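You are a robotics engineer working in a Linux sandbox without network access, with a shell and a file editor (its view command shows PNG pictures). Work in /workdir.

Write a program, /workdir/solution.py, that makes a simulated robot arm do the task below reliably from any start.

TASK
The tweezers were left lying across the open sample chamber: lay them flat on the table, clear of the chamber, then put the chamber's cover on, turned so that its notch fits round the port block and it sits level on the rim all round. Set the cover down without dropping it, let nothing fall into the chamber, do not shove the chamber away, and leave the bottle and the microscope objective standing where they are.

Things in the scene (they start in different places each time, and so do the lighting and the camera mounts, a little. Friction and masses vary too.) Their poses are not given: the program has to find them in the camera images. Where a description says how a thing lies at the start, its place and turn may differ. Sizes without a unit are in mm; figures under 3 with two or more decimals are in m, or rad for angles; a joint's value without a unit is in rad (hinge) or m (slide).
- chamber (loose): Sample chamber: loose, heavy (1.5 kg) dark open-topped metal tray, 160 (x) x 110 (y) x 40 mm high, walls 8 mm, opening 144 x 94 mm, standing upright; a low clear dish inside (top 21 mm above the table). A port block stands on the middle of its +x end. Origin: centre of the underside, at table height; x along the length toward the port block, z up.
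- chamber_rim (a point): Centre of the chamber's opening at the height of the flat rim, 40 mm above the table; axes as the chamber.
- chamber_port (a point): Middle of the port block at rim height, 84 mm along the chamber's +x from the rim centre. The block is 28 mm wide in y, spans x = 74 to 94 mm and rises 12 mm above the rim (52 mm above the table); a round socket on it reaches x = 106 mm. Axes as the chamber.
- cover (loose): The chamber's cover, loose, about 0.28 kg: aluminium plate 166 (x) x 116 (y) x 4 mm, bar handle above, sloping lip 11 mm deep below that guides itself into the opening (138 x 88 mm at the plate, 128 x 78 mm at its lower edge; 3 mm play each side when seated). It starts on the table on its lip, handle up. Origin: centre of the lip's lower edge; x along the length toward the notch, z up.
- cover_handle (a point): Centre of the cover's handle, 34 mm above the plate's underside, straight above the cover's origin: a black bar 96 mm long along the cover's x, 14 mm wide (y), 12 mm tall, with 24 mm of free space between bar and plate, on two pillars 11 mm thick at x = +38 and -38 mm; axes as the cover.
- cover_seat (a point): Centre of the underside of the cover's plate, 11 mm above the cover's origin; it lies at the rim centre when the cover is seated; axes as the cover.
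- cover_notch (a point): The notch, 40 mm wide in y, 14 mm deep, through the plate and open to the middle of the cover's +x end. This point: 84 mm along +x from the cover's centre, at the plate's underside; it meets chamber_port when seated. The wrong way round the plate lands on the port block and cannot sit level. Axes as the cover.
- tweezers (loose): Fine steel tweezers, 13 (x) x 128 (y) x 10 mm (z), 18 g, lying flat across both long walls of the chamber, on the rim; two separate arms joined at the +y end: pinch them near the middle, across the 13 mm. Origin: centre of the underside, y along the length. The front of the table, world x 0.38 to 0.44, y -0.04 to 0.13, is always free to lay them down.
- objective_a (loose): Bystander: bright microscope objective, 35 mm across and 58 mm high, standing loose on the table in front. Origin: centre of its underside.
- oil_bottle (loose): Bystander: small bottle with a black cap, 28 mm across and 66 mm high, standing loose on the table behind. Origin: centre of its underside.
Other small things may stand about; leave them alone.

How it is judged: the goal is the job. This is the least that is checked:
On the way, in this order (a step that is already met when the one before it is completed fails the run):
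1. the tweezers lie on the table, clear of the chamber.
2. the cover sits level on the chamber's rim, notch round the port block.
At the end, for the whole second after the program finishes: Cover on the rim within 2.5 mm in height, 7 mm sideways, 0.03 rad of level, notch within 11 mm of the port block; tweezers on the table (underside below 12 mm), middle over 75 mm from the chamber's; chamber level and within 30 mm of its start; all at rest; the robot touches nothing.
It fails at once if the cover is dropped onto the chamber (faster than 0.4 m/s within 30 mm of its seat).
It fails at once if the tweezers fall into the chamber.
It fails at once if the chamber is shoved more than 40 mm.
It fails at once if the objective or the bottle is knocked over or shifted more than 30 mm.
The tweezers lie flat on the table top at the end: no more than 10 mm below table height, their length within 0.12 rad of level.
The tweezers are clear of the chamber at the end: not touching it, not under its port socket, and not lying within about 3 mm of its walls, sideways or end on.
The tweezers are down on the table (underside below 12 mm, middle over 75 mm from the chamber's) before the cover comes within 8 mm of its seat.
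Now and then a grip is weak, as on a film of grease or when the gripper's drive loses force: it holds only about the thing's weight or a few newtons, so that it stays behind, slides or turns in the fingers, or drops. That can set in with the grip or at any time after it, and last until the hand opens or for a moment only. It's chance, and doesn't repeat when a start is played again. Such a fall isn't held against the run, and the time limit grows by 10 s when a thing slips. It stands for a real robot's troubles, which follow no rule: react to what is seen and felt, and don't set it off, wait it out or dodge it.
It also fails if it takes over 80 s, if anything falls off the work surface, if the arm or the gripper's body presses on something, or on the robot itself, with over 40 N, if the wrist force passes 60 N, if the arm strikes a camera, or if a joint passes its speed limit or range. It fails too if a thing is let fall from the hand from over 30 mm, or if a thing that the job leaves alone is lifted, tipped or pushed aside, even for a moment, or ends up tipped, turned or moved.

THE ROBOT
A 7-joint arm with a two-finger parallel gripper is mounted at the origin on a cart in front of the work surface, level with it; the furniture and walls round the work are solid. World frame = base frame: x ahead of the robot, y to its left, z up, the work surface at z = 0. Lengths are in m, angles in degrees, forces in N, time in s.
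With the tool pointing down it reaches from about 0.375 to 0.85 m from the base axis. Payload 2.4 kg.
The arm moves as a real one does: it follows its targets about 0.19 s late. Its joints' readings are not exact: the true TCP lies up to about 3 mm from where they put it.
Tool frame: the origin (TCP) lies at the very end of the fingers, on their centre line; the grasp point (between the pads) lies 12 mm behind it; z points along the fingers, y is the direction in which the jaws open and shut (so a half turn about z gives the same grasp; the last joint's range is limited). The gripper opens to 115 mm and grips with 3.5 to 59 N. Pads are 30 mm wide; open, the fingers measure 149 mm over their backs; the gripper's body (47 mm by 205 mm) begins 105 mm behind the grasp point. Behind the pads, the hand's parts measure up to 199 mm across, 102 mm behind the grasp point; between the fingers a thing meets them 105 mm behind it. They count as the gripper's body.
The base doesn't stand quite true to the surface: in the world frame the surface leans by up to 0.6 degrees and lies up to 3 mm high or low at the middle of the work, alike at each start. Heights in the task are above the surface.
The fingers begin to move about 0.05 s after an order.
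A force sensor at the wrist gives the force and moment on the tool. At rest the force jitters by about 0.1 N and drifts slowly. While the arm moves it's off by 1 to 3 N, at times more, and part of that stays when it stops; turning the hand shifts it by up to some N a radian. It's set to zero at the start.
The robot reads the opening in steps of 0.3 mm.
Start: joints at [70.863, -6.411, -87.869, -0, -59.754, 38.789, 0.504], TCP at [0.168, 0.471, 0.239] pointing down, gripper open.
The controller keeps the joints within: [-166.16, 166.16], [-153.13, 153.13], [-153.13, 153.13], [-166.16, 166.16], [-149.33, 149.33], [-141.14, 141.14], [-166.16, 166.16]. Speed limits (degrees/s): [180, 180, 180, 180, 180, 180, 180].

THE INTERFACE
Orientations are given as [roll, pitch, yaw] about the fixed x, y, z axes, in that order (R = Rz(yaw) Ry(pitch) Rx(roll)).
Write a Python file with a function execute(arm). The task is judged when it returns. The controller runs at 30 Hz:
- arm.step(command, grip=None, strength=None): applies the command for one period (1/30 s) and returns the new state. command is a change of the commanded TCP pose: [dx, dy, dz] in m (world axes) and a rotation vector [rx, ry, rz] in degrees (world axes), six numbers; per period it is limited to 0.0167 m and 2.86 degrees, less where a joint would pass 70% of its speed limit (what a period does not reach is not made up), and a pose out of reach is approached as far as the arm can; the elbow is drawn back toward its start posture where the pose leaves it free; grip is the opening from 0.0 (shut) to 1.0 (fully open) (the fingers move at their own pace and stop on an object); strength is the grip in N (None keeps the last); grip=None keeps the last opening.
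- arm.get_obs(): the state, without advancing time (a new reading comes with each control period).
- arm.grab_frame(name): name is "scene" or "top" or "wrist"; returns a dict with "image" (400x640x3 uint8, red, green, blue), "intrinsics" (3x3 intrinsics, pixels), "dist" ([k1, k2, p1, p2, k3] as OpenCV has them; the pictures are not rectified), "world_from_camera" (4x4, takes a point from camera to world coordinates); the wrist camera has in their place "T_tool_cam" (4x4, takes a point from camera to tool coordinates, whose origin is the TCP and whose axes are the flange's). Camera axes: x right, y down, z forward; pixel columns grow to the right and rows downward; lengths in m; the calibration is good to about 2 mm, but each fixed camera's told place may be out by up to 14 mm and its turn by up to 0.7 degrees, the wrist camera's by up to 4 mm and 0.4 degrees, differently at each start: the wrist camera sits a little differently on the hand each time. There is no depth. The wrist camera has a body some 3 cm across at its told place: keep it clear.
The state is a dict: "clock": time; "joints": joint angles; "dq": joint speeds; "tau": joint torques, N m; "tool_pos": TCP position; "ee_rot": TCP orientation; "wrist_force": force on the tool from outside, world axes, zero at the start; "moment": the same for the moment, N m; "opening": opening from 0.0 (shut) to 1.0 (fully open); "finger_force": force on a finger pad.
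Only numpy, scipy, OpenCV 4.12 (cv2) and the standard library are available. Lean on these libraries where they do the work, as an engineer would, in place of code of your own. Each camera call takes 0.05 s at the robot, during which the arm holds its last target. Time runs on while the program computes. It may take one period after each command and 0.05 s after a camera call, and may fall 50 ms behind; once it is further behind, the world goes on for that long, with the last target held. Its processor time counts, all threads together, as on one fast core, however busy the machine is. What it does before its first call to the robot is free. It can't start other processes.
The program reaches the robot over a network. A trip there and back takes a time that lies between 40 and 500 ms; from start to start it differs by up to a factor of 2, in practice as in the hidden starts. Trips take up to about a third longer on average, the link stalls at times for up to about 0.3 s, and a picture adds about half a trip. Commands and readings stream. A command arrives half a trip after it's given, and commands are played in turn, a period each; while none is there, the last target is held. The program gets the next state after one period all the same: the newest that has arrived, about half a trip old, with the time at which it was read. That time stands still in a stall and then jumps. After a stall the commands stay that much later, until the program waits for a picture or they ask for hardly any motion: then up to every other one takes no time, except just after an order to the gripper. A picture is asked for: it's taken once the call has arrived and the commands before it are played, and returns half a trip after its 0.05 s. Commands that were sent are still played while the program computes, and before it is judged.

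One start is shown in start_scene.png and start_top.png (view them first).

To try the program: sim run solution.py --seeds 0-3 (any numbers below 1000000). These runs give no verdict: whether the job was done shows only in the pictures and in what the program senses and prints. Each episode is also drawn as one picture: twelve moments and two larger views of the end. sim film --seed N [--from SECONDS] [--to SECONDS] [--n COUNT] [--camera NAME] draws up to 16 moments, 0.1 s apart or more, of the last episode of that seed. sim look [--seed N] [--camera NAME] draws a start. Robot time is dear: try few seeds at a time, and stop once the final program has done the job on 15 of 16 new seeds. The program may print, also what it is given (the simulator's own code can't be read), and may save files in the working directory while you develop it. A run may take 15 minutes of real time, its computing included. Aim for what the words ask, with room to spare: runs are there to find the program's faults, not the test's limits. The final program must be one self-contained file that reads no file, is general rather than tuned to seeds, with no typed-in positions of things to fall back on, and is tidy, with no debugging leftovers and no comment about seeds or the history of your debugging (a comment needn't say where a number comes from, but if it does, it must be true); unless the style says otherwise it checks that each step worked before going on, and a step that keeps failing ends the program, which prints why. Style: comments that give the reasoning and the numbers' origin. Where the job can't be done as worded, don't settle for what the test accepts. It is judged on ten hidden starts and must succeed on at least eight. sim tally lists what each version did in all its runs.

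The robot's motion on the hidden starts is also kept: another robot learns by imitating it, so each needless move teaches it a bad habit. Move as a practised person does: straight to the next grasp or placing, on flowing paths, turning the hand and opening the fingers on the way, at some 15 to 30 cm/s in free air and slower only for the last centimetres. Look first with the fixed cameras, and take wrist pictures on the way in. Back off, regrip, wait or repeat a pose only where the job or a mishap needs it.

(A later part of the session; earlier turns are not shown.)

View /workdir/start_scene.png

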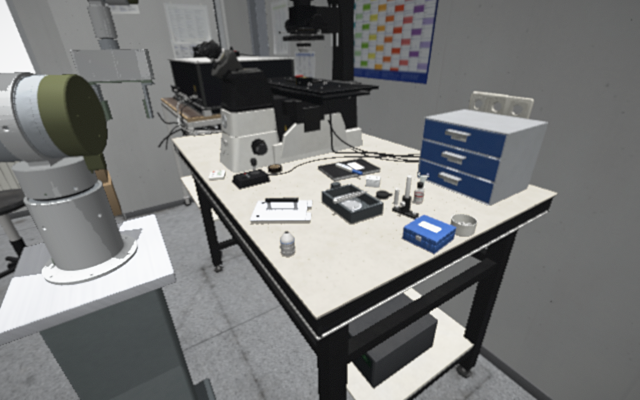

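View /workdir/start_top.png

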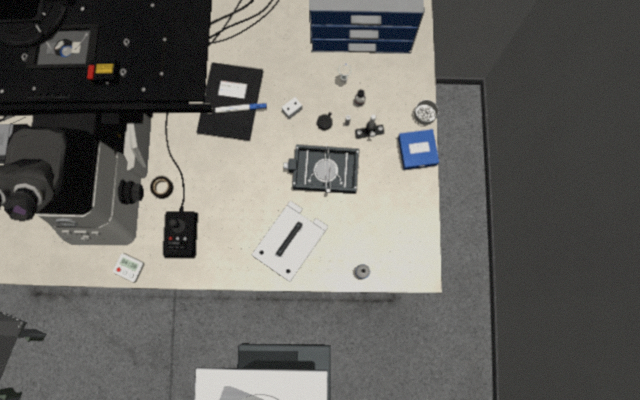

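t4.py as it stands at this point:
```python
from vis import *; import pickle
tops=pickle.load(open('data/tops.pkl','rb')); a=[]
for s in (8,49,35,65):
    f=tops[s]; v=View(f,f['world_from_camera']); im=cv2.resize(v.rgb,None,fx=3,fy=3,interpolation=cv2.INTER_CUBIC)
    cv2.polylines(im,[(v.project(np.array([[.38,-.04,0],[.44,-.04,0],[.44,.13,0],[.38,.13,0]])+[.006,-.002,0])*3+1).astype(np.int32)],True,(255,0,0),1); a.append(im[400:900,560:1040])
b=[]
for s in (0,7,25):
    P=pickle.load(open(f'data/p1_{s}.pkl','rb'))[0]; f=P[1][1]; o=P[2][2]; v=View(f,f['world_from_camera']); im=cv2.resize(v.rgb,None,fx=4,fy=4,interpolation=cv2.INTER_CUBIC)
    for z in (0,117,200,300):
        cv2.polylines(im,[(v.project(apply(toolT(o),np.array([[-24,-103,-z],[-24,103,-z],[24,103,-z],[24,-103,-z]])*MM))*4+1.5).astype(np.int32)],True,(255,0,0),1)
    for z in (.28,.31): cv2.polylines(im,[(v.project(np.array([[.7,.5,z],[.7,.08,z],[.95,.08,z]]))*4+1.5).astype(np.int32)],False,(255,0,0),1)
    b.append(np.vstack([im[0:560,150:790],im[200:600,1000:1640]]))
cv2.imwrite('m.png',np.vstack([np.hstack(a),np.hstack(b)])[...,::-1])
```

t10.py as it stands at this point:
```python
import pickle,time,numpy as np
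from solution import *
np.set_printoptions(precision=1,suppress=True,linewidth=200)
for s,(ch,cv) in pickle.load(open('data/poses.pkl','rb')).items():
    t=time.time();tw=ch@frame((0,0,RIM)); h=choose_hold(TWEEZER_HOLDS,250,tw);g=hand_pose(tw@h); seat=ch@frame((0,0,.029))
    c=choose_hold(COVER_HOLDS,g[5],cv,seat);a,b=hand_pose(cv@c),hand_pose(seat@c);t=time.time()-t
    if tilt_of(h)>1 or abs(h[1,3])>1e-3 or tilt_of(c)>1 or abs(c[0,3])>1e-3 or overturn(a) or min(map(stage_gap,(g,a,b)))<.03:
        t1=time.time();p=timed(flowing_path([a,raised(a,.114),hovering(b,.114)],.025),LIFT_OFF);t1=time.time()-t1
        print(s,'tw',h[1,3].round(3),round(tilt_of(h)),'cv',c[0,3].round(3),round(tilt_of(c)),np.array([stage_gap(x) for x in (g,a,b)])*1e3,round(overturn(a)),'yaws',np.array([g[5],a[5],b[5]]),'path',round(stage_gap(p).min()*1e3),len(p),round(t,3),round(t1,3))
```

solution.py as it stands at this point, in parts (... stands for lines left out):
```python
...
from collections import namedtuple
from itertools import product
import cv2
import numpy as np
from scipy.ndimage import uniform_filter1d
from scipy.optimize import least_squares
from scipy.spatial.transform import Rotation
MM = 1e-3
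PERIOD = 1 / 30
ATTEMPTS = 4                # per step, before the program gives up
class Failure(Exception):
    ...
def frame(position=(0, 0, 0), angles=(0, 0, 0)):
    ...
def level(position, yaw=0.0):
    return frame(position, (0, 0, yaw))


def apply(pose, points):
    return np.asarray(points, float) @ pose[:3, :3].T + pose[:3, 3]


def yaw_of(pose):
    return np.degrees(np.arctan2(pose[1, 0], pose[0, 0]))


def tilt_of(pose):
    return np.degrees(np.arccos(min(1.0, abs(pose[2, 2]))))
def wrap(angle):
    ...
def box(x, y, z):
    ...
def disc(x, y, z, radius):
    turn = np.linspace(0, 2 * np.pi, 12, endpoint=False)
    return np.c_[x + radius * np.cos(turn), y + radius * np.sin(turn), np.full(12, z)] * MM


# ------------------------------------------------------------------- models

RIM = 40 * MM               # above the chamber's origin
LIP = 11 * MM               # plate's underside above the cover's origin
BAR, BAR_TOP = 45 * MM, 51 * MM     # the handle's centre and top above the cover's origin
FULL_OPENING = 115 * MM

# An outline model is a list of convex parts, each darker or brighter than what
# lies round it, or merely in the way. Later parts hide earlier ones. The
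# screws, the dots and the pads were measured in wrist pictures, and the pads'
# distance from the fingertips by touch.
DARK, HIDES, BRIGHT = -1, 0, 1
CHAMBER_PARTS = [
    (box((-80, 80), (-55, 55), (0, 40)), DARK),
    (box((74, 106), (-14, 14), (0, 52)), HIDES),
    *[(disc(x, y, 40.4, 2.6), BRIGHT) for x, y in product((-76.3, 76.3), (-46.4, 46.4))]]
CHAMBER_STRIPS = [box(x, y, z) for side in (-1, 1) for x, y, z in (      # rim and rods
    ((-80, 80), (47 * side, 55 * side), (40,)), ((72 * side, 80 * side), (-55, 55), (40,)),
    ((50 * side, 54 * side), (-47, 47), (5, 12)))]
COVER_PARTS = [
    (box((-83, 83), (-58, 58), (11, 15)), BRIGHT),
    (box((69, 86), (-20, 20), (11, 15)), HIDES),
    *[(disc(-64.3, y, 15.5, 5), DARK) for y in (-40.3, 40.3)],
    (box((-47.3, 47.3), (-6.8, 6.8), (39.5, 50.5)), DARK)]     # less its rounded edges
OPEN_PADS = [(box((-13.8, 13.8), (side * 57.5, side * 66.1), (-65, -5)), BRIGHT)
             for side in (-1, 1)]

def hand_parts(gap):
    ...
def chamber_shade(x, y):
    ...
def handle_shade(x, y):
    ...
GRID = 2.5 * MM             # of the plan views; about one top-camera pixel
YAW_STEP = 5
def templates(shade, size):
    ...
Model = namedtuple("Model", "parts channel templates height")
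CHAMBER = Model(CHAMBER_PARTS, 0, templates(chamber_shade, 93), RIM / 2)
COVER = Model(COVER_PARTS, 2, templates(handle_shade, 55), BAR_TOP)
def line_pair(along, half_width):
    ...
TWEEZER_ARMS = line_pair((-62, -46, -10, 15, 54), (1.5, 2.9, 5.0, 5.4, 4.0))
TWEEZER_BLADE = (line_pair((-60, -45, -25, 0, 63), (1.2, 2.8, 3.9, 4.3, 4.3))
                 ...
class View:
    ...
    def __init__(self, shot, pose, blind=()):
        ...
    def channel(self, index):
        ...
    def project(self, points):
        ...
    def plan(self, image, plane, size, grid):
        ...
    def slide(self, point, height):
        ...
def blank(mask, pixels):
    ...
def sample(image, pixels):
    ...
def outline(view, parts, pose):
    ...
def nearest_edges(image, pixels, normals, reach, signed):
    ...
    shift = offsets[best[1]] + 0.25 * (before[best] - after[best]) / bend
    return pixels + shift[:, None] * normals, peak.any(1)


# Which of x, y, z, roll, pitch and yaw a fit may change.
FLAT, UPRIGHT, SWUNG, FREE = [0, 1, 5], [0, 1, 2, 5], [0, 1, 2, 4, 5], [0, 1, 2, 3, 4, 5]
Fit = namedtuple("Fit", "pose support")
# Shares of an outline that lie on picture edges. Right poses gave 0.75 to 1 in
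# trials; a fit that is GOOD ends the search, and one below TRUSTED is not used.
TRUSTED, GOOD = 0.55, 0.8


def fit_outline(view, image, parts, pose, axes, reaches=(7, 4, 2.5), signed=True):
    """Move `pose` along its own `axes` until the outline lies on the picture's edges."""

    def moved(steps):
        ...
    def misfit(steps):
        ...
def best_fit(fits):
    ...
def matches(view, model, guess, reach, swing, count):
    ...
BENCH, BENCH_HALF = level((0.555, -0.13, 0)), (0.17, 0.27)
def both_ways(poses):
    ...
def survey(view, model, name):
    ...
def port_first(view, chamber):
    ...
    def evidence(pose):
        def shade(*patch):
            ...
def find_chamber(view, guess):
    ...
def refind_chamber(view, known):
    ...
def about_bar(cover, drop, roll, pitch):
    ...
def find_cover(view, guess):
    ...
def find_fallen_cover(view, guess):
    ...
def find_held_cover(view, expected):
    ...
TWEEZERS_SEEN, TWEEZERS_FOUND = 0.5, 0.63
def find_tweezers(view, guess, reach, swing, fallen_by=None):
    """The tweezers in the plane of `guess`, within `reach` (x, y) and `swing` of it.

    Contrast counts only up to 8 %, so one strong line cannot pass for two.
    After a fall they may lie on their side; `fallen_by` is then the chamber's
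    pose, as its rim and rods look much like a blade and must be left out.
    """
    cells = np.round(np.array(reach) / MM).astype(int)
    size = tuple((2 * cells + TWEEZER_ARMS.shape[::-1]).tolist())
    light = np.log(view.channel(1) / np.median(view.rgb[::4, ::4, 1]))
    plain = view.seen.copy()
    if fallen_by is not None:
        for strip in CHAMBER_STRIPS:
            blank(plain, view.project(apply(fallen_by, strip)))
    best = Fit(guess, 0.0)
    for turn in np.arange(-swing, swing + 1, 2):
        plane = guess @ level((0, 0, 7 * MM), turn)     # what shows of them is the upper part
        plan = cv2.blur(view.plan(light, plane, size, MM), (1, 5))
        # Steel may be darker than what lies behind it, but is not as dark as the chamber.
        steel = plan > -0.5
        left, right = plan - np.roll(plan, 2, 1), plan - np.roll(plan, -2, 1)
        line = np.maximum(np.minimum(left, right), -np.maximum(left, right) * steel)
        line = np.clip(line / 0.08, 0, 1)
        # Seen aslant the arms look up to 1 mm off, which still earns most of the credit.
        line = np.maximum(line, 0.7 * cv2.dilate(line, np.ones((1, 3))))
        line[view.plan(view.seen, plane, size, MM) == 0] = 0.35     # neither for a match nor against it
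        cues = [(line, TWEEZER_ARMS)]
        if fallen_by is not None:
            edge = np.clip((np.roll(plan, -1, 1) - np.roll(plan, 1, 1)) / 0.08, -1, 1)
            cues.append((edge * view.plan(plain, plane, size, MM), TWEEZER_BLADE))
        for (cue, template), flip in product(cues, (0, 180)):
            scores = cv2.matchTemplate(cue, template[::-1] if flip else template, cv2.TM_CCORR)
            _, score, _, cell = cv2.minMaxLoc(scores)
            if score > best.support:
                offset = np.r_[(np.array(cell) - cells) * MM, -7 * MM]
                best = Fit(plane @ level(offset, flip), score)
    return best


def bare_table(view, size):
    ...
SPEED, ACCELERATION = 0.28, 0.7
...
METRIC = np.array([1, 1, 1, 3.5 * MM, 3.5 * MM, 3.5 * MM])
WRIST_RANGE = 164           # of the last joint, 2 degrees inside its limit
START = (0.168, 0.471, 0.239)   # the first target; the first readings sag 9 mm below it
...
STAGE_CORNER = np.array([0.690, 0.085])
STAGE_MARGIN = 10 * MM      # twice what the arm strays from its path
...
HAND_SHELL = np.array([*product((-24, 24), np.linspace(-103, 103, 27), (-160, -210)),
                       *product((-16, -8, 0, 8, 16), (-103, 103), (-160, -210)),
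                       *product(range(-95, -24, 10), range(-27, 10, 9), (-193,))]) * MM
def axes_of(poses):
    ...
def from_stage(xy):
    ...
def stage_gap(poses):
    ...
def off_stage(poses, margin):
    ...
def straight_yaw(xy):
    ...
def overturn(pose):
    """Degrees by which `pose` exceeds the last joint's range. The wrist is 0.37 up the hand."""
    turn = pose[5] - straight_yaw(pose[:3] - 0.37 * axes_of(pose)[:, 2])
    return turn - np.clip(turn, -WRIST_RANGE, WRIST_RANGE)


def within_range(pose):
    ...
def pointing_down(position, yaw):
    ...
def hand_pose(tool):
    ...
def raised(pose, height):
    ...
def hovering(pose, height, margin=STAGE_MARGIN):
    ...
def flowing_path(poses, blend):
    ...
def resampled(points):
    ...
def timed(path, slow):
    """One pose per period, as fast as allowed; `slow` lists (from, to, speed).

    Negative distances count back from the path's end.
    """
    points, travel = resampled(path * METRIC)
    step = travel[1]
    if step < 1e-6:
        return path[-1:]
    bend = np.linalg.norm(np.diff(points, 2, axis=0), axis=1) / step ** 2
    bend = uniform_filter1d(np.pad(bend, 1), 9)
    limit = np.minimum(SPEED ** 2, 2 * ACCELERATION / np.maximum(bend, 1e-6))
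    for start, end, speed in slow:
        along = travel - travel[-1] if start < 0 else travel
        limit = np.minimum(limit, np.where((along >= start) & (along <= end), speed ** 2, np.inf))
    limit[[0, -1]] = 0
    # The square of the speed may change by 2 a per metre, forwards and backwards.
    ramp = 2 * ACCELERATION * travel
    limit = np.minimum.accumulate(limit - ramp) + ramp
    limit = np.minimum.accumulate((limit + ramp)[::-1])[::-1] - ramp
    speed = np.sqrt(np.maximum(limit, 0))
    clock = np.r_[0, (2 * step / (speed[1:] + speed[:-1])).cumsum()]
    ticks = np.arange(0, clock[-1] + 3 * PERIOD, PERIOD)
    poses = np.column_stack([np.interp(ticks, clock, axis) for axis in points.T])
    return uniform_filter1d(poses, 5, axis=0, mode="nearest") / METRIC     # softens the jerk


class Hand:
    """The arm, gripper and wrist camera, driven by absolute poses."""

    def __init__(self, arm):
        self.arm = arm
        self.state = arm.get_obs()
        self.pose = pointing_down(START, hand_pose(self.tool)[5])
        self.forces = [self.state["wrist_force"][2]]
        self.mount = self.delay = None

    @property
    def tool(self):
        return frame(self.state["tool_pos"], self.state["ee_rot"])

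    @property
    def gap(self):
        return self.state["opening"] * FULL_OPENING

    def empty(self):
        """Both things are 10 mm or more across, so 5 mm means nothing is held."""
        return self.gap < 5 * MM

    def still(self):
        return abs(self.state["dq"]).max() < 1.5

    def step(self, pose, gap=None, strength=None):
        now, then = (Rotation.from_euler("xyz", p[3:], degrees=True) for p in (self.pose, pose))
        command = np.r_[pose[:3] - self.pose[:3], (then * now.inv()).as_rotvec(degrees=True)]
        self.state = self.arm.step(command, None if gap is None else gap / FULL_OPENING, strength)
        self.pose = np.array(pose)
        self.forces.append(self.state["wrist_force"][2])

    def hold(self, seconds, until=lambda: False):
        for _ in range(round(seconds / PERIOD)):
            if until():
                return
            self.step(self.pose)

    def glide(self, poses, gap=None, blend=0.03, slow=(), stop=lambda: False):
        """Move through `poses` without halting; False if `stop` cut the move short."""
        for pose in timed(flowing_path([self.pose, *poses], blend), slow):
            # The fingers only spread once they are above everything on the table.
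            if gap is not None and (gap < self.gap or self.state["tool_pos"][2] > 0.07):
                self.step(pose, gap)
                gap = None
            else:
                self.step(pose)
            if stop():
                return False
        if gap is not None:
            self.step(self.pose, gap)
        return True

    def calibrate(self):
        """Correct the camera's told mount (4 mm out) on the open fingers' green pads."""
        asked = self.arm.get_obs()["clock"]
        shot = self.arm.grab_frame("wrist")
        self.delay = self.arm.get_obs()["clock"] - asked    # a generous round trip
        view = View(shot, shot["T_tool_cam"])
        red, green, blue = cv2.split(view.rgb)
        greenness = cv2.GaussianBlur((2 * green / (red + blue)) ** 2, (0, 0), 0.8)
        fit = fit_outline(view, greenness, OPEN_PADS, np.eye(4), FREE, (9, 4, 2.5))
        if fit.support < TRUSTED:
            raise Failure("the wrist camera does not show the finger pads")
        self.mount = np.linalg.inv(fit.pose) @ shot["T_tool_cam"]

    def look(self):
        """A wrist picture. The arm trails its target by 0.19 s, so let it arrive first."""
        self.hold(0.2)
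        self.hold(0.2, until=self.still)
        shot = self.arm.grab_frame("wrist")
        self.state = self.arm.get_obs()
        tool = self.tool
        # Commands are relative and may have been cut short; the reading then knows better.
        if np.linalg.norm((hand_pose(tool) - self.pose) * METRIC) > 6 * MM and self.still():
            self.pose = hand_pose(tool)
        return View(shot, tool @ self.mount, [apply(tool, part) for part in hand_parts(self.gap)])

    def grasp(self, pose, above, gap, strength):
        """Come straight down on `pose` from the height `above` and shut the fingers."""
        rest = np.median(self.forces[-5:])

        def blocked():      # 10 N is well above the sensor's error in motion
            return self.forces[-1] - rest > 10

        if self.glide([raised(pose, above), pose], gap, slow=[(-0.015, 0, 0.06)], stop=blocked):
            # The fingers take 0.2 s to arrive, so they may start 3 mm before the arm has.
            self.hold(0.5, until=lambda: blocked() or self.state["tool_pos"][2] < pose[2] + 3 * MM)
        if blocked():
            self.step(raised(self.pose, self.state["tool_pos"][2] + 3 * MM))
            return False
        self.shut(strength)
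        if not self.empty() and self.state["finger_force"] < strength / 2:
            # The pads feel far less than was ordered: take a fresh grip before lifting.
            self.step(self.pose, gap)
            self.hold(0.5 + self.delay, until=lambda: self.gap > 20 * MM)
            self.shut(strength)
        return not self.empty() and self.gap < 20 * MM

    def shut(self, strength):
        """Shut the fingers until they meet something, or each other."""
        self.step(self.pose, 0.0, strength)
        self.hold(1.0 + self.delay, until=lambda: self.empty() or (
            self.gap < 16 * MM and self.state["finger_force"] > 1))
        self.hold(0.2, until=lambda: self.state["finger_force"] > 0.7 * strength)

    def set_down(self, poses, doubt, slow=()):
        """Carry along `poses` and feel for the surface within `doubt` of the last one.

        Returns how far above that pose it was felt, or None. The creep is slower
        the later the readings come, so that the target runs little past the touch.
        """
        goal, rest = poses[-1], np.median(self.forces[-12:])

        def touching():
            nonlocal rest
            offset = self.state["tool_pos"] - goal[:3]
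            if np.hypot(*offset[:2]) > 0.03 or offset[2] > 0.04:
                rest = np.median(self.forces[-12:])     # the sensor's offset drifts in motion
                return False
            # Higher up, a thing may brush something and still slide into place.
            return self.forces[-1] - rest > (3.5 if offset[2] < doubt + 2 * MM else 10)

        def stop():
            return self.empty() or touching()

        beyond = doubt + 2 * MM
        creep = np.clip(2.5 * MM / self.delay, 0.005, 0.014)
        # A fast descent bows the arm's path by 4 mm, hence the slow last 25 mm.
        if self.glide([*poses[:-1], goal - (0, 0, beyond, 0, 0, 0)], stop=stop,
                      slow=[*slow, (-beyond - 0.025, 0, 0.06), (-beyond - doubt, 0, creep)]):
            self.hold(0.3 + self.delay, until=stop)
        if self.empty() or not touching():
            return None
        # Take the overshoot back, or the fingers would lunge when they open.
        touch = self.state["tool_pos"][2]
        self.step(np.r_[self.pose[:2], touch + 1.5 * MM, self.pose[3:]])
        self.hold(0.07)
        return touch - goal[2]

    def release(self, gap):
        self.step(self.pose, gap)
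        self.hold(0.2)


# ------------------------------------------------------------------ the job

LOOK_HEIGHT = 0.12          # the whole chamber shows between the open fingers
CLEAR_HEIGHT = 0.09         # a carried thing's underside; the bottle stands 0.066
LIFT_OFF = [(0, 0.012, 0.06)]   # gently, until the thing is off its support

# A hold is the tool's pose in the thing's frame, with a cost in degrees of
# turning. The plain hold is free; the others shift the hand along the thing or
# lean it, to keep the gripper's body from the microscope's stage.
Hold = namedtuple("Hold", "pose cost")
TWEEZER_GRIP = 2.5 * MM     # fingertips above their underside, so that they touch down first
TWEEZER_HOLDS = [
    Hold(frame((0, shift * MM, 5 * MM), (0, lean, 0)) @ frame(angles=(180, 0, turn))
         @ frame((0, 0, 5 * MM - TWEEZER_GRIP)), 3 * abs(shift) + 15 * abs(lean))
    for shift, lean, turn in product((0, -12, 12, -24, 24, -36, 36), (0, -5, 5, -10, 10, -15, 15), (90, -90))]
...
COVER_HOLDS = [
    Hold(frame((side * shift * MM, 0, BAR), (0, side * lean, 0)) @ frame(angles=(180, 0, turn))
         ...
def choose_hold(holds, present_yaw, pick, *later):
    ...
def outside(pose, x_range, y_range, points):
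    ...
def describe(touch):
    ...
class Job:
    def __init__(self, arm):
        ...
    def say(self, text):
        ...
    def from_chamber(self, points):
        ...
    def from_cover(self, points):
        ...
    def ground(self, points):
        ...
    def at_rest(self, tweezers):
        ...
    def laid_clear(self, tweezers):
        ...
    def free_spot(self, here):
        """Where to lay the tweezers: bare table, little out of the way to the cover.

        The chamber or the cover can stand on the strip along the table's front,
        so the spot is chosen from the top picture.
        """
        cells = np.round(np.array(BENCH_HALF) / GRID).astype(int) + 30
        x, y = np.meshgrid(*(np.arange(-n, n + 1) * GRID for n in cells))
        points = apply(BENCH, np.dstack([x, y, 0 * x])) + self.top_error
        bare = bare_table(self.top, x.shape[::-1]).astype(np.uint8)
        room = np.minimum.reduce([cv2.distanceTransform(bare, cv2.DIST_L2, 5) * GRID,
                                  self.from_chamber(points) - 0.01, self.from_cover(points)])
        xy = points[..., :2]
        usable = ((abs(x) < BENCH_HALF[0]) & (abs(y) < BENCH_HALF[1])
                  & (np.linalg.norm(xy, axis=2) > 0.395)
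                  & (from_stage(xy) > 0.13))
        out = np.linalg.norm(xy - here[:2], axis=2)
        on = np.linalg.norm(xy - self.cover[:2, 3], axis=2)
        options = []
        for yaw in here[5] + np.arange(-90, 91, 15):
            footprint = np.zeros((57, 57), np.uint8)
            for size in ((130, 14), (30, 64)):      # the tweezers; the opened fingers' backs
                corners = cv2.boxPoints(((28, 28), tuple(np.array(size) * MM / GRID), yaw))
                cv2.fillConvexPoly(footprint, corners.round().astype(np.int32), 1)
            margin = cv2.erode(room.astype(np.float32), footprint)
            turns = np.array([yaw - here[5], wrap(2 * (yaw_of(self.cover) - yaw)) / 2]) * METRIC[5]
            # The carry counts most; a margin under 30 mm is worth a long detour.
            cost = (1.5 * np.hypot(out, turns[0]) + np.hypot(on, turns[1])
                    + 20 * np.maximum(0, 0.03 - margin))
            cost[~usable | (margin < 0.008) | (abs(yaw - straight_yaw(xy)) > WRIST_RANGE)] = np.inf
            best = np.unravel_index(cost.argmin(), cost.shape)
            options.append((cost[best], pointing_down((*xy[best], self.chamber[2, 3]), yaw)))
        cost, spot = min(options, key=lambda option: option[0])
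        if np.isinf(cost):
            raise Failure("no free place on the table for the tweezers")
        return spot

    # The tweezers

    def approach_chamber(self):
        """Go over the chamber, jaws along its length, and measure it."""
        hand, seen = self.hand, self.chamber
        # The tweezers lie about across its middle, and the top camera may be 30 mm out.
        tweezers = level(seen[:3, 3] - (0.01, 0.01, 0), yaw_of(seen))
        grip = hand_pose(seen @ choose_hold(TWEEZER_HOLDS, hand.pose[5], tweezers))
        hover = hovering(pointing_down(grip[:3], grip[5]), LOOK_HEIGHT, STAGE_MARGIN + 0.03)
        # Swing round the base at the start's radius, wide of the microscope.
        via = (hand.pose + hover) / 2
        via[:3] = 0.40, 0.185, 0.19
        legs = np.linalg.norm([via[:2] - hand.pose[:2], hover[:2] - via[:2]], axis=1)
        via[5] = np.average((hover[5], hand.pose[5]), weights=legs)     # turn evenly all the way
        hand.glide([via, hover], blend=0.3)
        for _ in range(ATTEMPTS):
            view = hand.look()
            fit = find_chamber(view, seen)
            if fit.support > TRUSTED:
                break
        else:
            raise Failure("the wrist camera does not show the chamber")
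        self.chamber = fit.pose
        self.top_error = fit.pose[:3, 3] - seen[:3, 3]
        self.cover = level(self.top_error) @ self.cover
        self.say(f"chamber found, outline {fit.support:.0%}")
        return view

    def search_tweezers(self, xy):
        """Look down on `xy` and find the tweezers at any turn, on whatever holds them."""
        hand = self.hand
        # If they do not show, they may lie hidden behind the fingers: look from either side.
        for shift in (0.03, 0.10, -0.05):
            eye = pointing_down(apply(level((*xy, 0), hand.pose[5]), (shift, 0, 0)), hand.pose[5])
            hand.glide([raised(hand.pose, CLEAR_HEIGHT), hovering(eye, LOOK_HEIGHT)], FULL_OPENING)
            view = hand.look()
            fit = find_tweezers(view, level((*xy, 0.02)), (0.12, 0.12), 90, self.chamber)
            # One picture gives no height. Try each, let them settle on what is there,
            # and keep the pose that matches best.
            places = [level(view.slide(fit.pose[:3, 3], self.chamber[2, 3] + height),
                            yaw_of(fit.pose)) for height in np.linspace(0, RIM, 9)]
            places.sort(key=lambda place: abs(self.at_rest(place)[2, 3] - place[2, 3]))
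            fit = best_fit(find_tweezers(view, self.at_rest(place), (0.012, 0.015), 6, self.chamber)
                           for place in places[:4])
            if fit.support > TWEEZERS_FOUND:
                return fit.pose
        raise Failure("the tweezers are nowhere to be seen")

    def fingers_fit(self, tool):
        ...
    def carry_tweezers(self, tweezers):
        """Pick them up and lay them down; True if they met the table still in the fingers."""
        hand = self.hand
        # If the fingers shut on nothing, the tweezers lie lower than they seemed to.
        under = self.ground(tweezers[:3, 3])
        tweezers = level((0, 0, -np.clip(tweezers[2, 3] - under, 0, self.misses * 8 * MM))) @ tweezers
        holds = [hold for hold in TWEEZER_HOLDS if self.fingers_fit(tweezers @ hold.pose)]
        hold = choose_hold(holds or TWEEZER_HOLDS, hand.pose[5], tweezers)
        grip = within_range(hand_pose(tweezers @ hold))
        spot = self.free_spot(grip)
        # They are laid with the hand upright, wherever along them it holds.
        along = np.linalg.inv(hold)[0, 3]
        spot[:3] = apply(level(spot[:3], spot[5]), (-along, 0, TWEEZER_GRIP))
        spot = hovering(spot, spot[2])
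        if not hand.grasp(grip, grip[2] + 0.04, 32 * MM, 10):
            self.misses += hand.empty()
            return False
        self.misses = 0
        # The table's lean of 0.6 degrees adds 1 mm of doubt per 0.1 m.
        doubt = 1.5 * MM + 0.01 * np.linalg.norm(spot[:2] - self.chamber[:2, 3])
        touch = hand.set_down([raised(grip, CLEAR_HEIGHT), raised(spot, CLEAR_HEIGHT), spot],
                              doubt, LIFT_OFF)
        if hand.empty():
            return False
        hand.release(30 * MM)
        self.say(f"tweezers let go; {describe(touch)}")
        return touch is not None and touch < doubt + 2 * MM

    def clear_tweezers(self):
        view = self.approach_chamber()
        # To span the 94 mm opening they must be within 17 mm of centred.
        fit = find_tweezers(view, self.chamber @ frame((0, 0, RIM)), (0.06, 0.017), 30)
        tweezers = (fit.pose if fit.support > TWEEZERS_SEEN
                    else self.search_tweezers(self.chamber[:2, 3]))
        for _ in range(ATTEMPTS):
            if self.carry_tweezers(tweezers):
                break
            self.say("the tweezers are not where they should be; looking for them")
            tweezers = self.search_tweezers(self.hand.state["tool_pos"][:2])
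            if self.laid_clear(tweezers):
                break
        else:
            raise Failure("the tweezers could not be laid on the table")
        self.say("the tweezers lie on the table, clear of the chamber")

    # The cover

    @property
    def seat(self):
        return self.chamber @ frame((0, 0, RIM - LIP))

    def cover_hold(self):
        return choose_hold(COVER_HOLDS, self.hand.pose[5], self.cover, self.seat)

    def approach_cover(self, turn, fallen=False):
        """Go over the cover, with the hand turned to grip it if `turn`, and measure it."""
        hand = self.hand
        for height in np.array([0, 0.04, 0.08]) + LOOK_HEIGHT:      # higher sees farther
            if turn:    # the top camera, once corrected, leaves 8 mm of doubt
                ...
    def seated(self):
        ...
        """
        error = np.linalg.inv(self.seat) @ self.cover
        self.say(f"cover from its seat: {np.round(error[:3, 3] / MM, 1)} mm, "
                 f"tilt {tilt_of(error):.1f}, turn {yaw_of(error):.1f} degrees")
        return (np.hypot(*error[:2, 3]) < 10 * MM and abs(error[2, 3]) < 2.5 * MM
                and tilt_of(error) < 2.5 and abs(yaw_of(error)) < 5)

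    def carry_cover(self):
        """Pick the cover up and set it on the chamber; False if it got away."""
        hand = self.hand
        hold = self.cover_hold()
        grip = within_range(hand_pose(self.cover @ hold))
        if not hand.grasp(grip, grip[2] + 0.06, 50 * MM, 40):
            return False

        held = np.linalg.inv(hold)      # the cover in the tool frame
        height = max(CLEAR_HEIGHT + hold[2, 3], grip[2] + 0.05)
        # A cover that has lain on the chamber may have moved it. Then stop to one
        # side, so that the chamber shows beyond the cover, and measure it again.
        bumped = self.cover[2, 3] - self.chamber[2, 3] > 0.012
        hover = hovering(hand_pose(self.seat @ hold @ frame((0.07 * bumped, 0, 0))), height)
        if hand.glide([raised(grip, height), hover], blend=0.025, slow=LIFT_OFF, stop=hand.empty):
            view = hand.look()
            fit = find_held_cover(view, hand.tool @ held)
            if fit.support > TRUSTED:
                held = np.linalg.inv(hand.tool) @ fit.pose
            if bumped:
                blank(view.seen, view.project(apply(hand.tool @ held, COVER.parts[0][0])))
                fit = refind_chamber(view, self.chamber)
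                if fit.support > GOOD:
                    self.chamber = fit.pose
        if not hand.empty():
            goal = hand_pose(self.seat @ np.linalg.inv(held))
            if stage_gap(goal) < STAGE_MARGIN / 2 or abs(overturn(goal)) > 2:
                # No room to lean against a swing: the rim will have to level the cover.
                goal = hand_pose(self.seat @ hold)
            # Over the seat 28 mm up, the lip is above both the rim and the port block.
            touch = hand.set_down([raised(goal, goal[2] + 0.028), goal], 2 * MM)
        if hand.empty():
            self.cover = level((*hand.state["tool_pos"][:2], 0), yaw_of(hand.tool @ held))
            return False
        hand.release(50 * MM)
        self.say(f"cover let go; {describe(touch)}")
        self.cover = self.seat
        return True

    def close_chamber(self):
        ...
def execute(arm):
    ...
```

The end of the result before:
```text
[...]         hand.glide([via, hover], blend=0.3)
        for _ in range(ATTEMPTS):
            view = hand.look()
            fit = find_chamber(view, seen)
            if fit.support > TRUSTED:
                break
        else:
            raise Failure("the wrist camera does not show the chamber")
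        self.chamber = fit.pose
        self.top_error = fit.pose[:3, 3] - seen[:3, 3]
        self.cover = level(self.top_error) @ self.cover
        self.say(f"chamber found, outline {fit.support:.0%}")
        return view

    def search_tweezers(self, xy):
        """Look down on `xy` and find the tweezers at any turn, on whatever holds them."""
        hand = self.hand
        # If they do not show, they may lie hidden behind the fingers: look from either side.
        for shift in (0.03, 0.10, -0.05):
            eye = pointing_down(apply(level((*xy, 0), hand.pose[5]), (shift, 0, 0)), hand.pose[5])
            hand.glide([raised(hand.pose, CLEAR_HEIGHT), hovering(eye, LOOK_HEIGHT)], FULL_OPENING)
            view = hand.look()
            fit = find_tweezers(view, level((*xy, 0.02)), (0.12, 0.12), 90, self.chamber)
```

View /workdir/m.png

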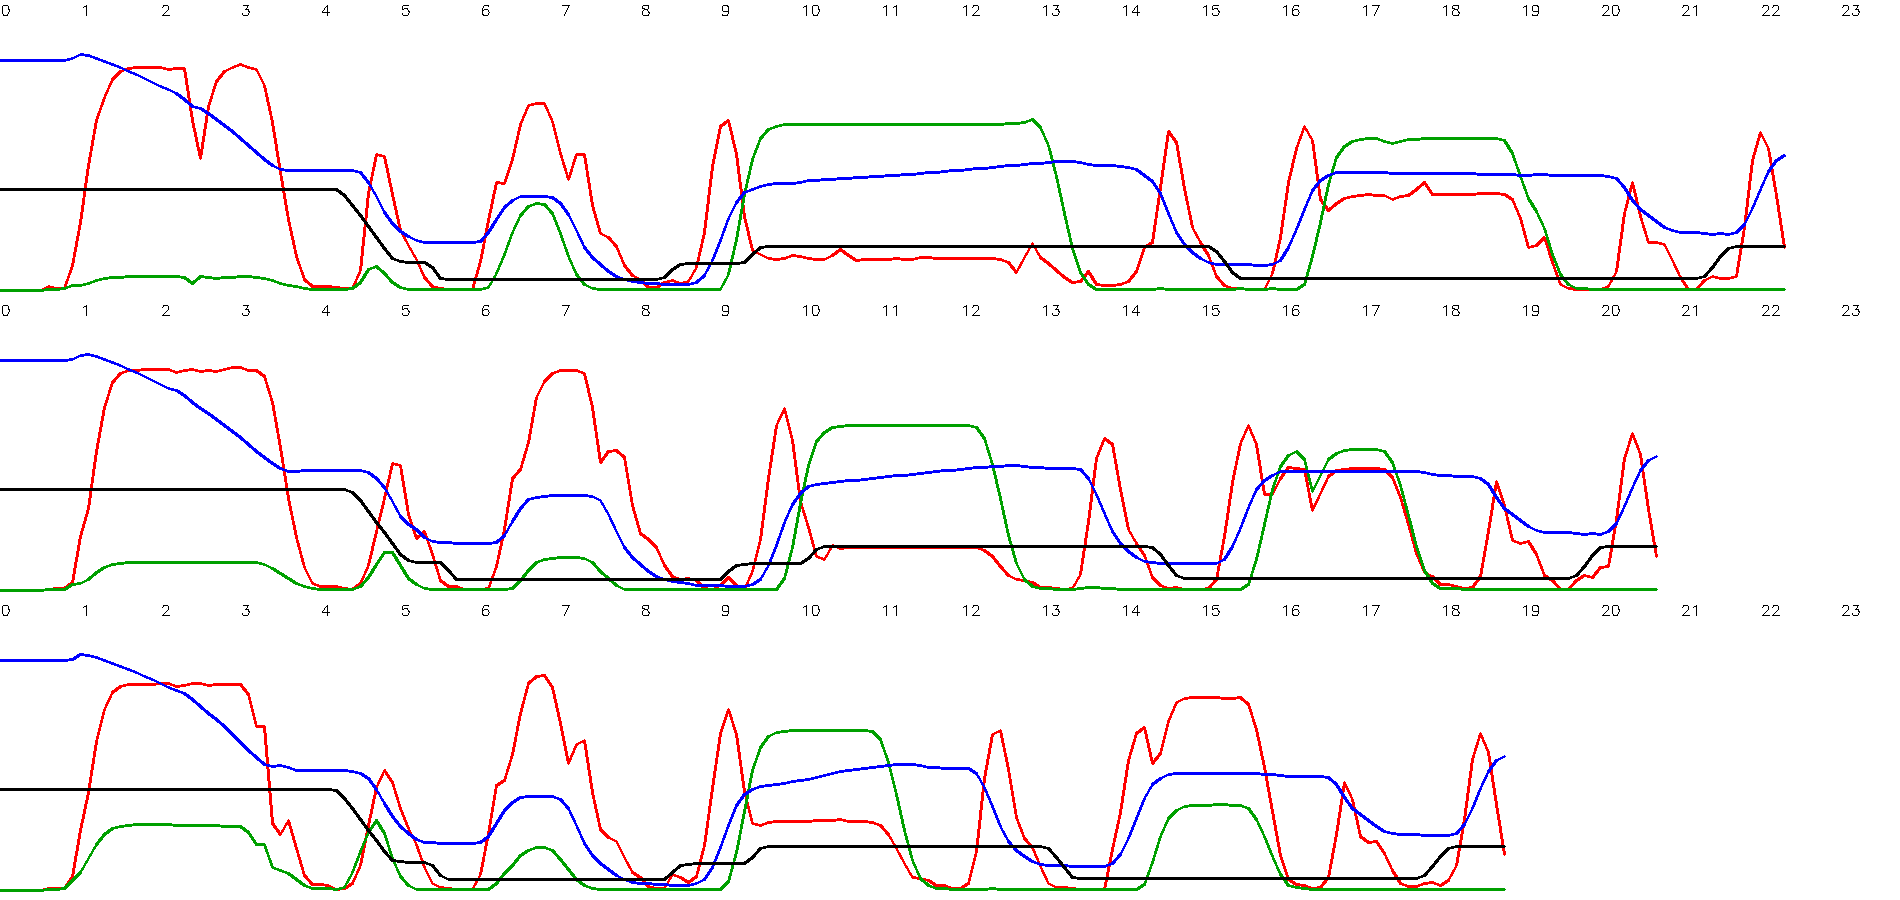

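```bash
cd /workdir; python3 - <<'E'
s=open('solution.py').read()
def rep(a,b):
    global s
    assert s.count(a)==1,a
    s=s.replace(a,b)
def between(a,b,new):
    global s
    i=s.index(a);j=s.index(b,i); s=s[:i]+new+s[j:]
between("    def approach_chamber(","        via = (hand.pose",'''    def first_yaw(self):
        """Which way round to take the tweezers, for the least turning over the whole job."""
        def turning(grip):
            hold = choose_hold(COVER_HOLDS, grip[5], self.cover, self.seat)
            pick, place = (hand_pose(thing @ hold)[5] for thing in (self.cover, self.seat))
            # The tweezers lie up to 15 degrees askew; the wrist needs room for that.
            cramped = any(overturn(grip + (0, 0, 0, 0, 0, askew)) for askew in (-15, 15))
            return (np.linalg.norm((grip - self.hand.pose) * METRIC) / METRIC[5]
                    + abs(pick - grip[5]) + abs(place - pick) + 360 * cramped)

        yaws = [hand_pose(self.chamber @ frame(angles=(180, 0, turn)))[5] for turn in (90, -90)]
        return min((hand_pose(self.chamber @ choose_hold(TWEEZER_HOLDS, yaw, self.chamber))
                    for yaw in yaws), key=turning)[5]

    def approach_chamber(self):
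        """Go over the chamber, jaws along its length, and measure it."""
        hand, seen = self.hand, self.chamber
        # The wider margin allows for the top camera's error.
        hover = hovering(pointing_down(seen[:3, 3], self.first_yaw()), LOOK_HEIGHT,
                         STAGE_MARGIN + 0.03)
        # Curve round the base, wide of the microscope that stands at x > 0.46, y > 0.32.
''')
rep('''            turns = np.array([yaw - here[5], wrap(2 * (yaw_of(self.cover) - yaw)) / 2]) * METRIC[5]''','''            turns = np.array([yaw - here[5], next_yaw - yaw]) * METRIC[5]''')
rep("        options = []\n        for yaw in here[5]","        next_yaw = hand_pose(self.cover @ self.cover_hold())[5]\n        options = []\n        for yaw in here[5]")
rep("        line[view.plan(view.seen, plane, size, MM) == 0] = 0.35     # neither for a match nor against it","        # What the fingers hide counts neither for a match nor against it.\n        line[view.plan(view.seen, plane, size, MM) == 0] = 0.35")
rep("    for shift, lean, turn in product((0, -12, 12, -24, 24, -36, 36), (0, -5, 5, -10, 10, -15, 15), (90, -90))]","    for shift, lean, turn in product(range(-36, 37, 12), range(-15, 16, 5), (90, -90))]")
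rep("lean it, to keep the gripper's body from the microscope's stage.","lean it, to keep clear of the microscope's stage or of what the thing fell beside.")
rep('''range. The wrist is 0.37 up the hand."""
''','''range."""
    # The base turns toward the wrist, which is about 0.37 up the tool's axis.
''')
rep("Right poses gave 0.75 to 1 in\n# trials; a fit that is GOOD ends the search, and one below TRUSTED is not used.","Right poses mostly give 0.8 to 1;\n# a fit that is GOOD ends the search, and one below TRUSTED is not used.")
rep("        self.mount = self.delay = None\n","        self.last_held = self.tool      # where the fingers last had, or tried to get, a grip\n        self.mount = self.delay = None\n")
rep('''        self.forces.append(self.state["wrist_force"][2])

''','''        self.forces.append(self.state["wrist_force"][2])
        if self.state["finger_force"] > 0.3 and not self.empty():
            self.last_held = self.tool

''')
rep("        rest = np.median(self.forces[-5:])\n","        rest = np.median(self.forces[-5:])\n        self.last_held = frame(pose[:3], pose[3:])\n")
rep('self.search_tweezers(self.hand.state["tool_pos"][:2])','self.search_tweezers(self.hand.last_held[:2, 3])')
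rep('''            self.cover = level((*hand.state["tool_pos"][:2], 0), yaw_of(hand.tool @ held))''','''            self.cover = level((*hand.last_held[:2, 3], 0), yaw_of(hand.last_held @ held))''')
between("        if hand.glide([raised(grip, height), hover]","        hand.release(50",'''        hand.glide([raised(grip, height), hover], blend=0.025, slow=LIFT_OFF, stop=hand.empty)
        if not hand.empty():
            held = self.measure_held_cover(held, bumped)
            goal = hand_pose(self.seat @ np.linalg.inv(held))
            if stage_gap(goal) < STAGE_MARGIN / 2 or abs(overturn(goal)) > 2:
                # No room to lean against a swing: the rim will have to level the cover.
                goal = hand_pose(self.seat @ hold)
            # Over the seat 28 mm up, the lip is above both the rim and the port block.
            touch = hand.set_down([raised(goal, goal[2] + 0.028), goal], 2 * MM)
        if hand.empty():
            self.cover = level((*hand.last_held[:2, 3], 0), yaw_of(hand.last_held @ held))
            return False
''')
rep("    def carry_cover(",'''    def measure_held_cover(self, held, chamber_too):
        """The cover's pose in the tool frame as the wrist camera sees it, else `held`."""
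        hand = self.hand
        view = hand.look()
        if hand.empty():
            return held
        fit = find_held_cover(view, hand.tool @ held)
        if fit.support > TRUSTED:
            held = np.linalg.inv(hand.tool) @ fit.pose
        if chamber_too:
            blank(view.seen, view.project(apply(hand.tool @ held, PLATE)))
            fit = refind_chamber(view, self.chamber)
            if fit.support > GOOD:
                self.chamber = fit.pose
        return held

    def carry_cover(''')
rep("COVER_PARTS = [\n    (box((-83, 83), (-58, 58), (11, 15)), BRIGHT),","PLATE = box((-83, 83), (-58, 58), (11, 15))\nCOVER_PARTS = [\n    (PLATE, BRIGHT),")
rep('''        under = self.ground(tweezers[:3, 3])
        tweezers = level((0, 0, -np.clip(tweezers[2, 3] - under, 0, self.misses * 8 * MM))) @ tweezers
''','''        sink = np.clip(tweezers[2, 3] - self.ground(tweezers[:3, 3]), 0, self.misses * 8 * MM)
        tweezers = level((0, 0, -sink)) @ tweezers
''')
rep('''            fit = best_fit(find_tweezers(view, self.at_rest(place), (0.012, 0.015), 6, self.chamber)
                           for place in places[:4])''','''            fit = best_fit(find_tweezers(view, self.at_rest(place), (0.012, 0.015), 6,
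                                         self.chamber) for place in places[:4])''')
rep("def yaw_of","def yaw_of")
rep('''    def cover_hold(self):
        return choose_hold(COVER_HOLDS, self.hand.pose[5], self.cover, self.seat)
''','''    def cover_hold(self):
        return choose_hold(COVER_HOLDS, self.hand.pose[5], self.cover, self.seat)
''')
open('solution.py','w').write(s)
E
awk 'length>100{print FILENAME": "FNR}' solution.py
cat > t19.py <<'E'
import pickle,time,numpy as np
from solution import *
class H: pass
tops=pickle.load(open('data/tops.pkl','rb'));R=[]
for s,(ch,cv) in pickle.load(open('data/poses.pkl','rb')).items():
    j=Job.__new__(Job);j.chamber,j.cover=ch,cv;j.hand=H();j.hand.pose=pointing_down(START,250.4);f=tops[s];j.top=View(f,f['world_from_camera']);j.top_error=np.array([-.0105,-.002,0])
    t=time.time();y=j.first_yaw();t=time.time()-t;j.hand.pose=pointing_down(ch[:3,3],y);sp=j.free_spot(j.hand.pose);j.hand.pose=sp;h=j.cover_hold();a,b=hand_pose(cv@h)[5],hand_pose(j.seat@h)[5]
    R.append([abs(y-250),abs(sp[5]-y),abs(a-sp[5]),abs(b-a),t])
R=np.array(R);np.set_printoptions(precision=2,suppress=True);print(R.mean(0),R.max(0))
E
python3 t19.py; sim run solution.py --seeds 200-207 | grep -v -e "chamber found" -e printed
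```

```text
[100.84  17.79  25.58  91.47   0.01] [169.48  75.    85.93 169.07   0.02]
seed 200: ran (18.92 s, 0.35 s of it while the program computed)
  peaks (forces smoothed over 0.04 s; joint_speed as a share of its limit): {'wrist_N': 15.79, 'joint_speed': 0.41}
      8.4 s  tweezers let go; the touch came +0.1 mm from the expected height
      8.4 s  the tweezers lie on the table, clear of the chamber
     16.3 s  cover let go; the touch came +0.7 mm from the expected height
     17.6 s  cover from its seat: [ 0.8 -0.4 -0.1] mm, tilt 0.0, turn -0.2 degrees
     17.6 s  the cover sits on the rim, its notch round the port block
seed 201: ran (19.55 s, 0.38 s of it while the program computed)
  peaks (forces smoothed over 0.04 s; joint_speed as a share of its limit): {'wrist_N': 15.73, 'joint_speed': 0.38}
      9.0 s  tweezers let go; the touch came -0.7 mm from the expected height
      9.0 s  the tweezers lie on the table, clear of the chamber
     16.9 s  cover let go; the touch came +1.5 mm from the expected height
     18.2 s  cover from its seat: [ 1.3 -0.9  0.5] mm, tilt 0.0, turn -0.0 degrees
     18.2 s  the cover sits on the rim, its notch round the port block
seed 202: ran (18.68 s, 0.33 s of it while the program computed)
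  peaks (forces smoothed over 0.04 s; joint_speed as a share of its limit): {'wrist_N': 14.61, 'joint_speed': 0.38}
      8.2 s  tweezers let go; the touch came +0.3 mm from the expected height
      8.2 s  the tweezers lie on the table, clear of the chamber
     16.1 s  cover let go; the touch came +1.0 mm from the expected height
     17.4 s  cover from its seat: [0.5 0.  0.8] mm, tilt 0.0, turn 0.2 degrees
     17.4 s  the cover sits on the rim, its notch round the port block
seed 203: ran (19.33 s, 0.36 s of it while the program computed)
  peaks (forces smoothed over 0.04 s; joint_speed as a share of its limit): {'wrist_N': 14.11, 'joint_speed': 0.23}
      9.3 s  tweezers let go; the touch came -2.0 mm from the expected height
      9.3 s  the tweezers lie on the table, clear of the chamber
     16.7 s  cover let go; the touch came +0.3 mm from the expected height
     18.0 s  cover from its seat: [ 0.2 -0.8  0.2] mm, tilt 0.0, turn -0.1 degrees
     18.0 s  the cover sits on the rim, its notch round the port block
seed 204: ran (24.08 s, 0.96 s of it while the program computed)
  peaks (forces smoothed over 0.04 s; joint_speed as a share of its limit): {'wrist_N': 16.55, 'joint_speed': 0.48}
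      6.0 s  the tweezers are not where they should be; looking for them
     12.1 s  tweezers let go; the touch came +2.3 mm from the expected height
     12.1 s  the tweezers lie on the table, clear of the chamber
     21.6 s  cover let go; the touch came +1.2 mm from the expected height
     22.8 s  cover from its seat: [ 0.9 -1.2 -1. ] mm, tilt 0.0, turn -0.0 degrees
     22.8 s  the cover sits on the rim, its notch round the port block
seed 205: ran (19.73 s, 0.33 s of it while the program computed)
  peaks (forces smoothed over 0.04 s; joint_speed as a share of its limit): {'wrist_N': 14.72, 'joint_speed': 0.29}
      8.5 s  tweezers let go; the touch came +1.6 mm from the expected height
      8.5 s  the tweezers lie on the table, clear of the chamber
     17.1 s  cover let go; the touch came +0.5 mm from the expected height
     18.4 s  cover from its seat: [ 1.  -0.7  0.8] mm, tilt 0.0, turn 0.3 degrees
     18.4 s  the cover sits on the rim, its notch round the port block
seed 206: ran (19.65 s, 0.36 s of it while the program computed)
  peaks (forces smoothed over 0.04 s; joint_speed as a share of its limit): {'wrist_N': 14.57, 'joint_speed': 0.39}
      8.5 s  tweezers let go; the touch came -0.5 mm from the expected height
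      8.5 s  the tweezers lie on the table, clear of the chamber
     17.1 s  cover let go; the touch came +0.8 mm from the expected height
     18.3 s  cover from its seat: [ 1.2 -0.8  1.4] mm, tilt 0.0, turn -0.0 degrees
     18.3 s  the cover sits on the rim, its notch round the port block
seed 207: ran (18.65 s, 0.33 s of it while the program computed)
  peaks (forces smoothed over 0.04 s; joint_speed as a share of its limit): {'wrist_N': 14.8, 'joint_speed': 0.23}
      8.9 s  tweezers let go; the touch came -1.3 mm from the expected height
      8.9 s  the tweezers lie on the table, clear of the chamber
     16.2 s  cover let go; the touch came -0.0 mm from the expected height
     17.3 s  cover from its seat: [-0.2 -0.8 -0.2] mm, tilt 0.0, turn 0.2 degrees
     17.3 s  the cover sits on the rim, its notch round the port block
seed 200 drawn, picture: /workdir/pics/film_39_200.png
seed 201 drawn, picture: /workdir/pics/film_39_201.png
seed 202 drawn, picture: /workdir/pics/film_39_202.png
seed 203 drawn, picture: /workdir/pics/film_39_203.png
seed 204 drawn, picture: /workdir/pics/film_39_204.png
seed 205 drawn, picture: /workdir/pics/film_39_205.png
seed 206 drawn, picture: /workdir/pics/film_39_206.png
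seed 207 drawn, picture: /workdir/pics/film_39_207.png
8 run
```

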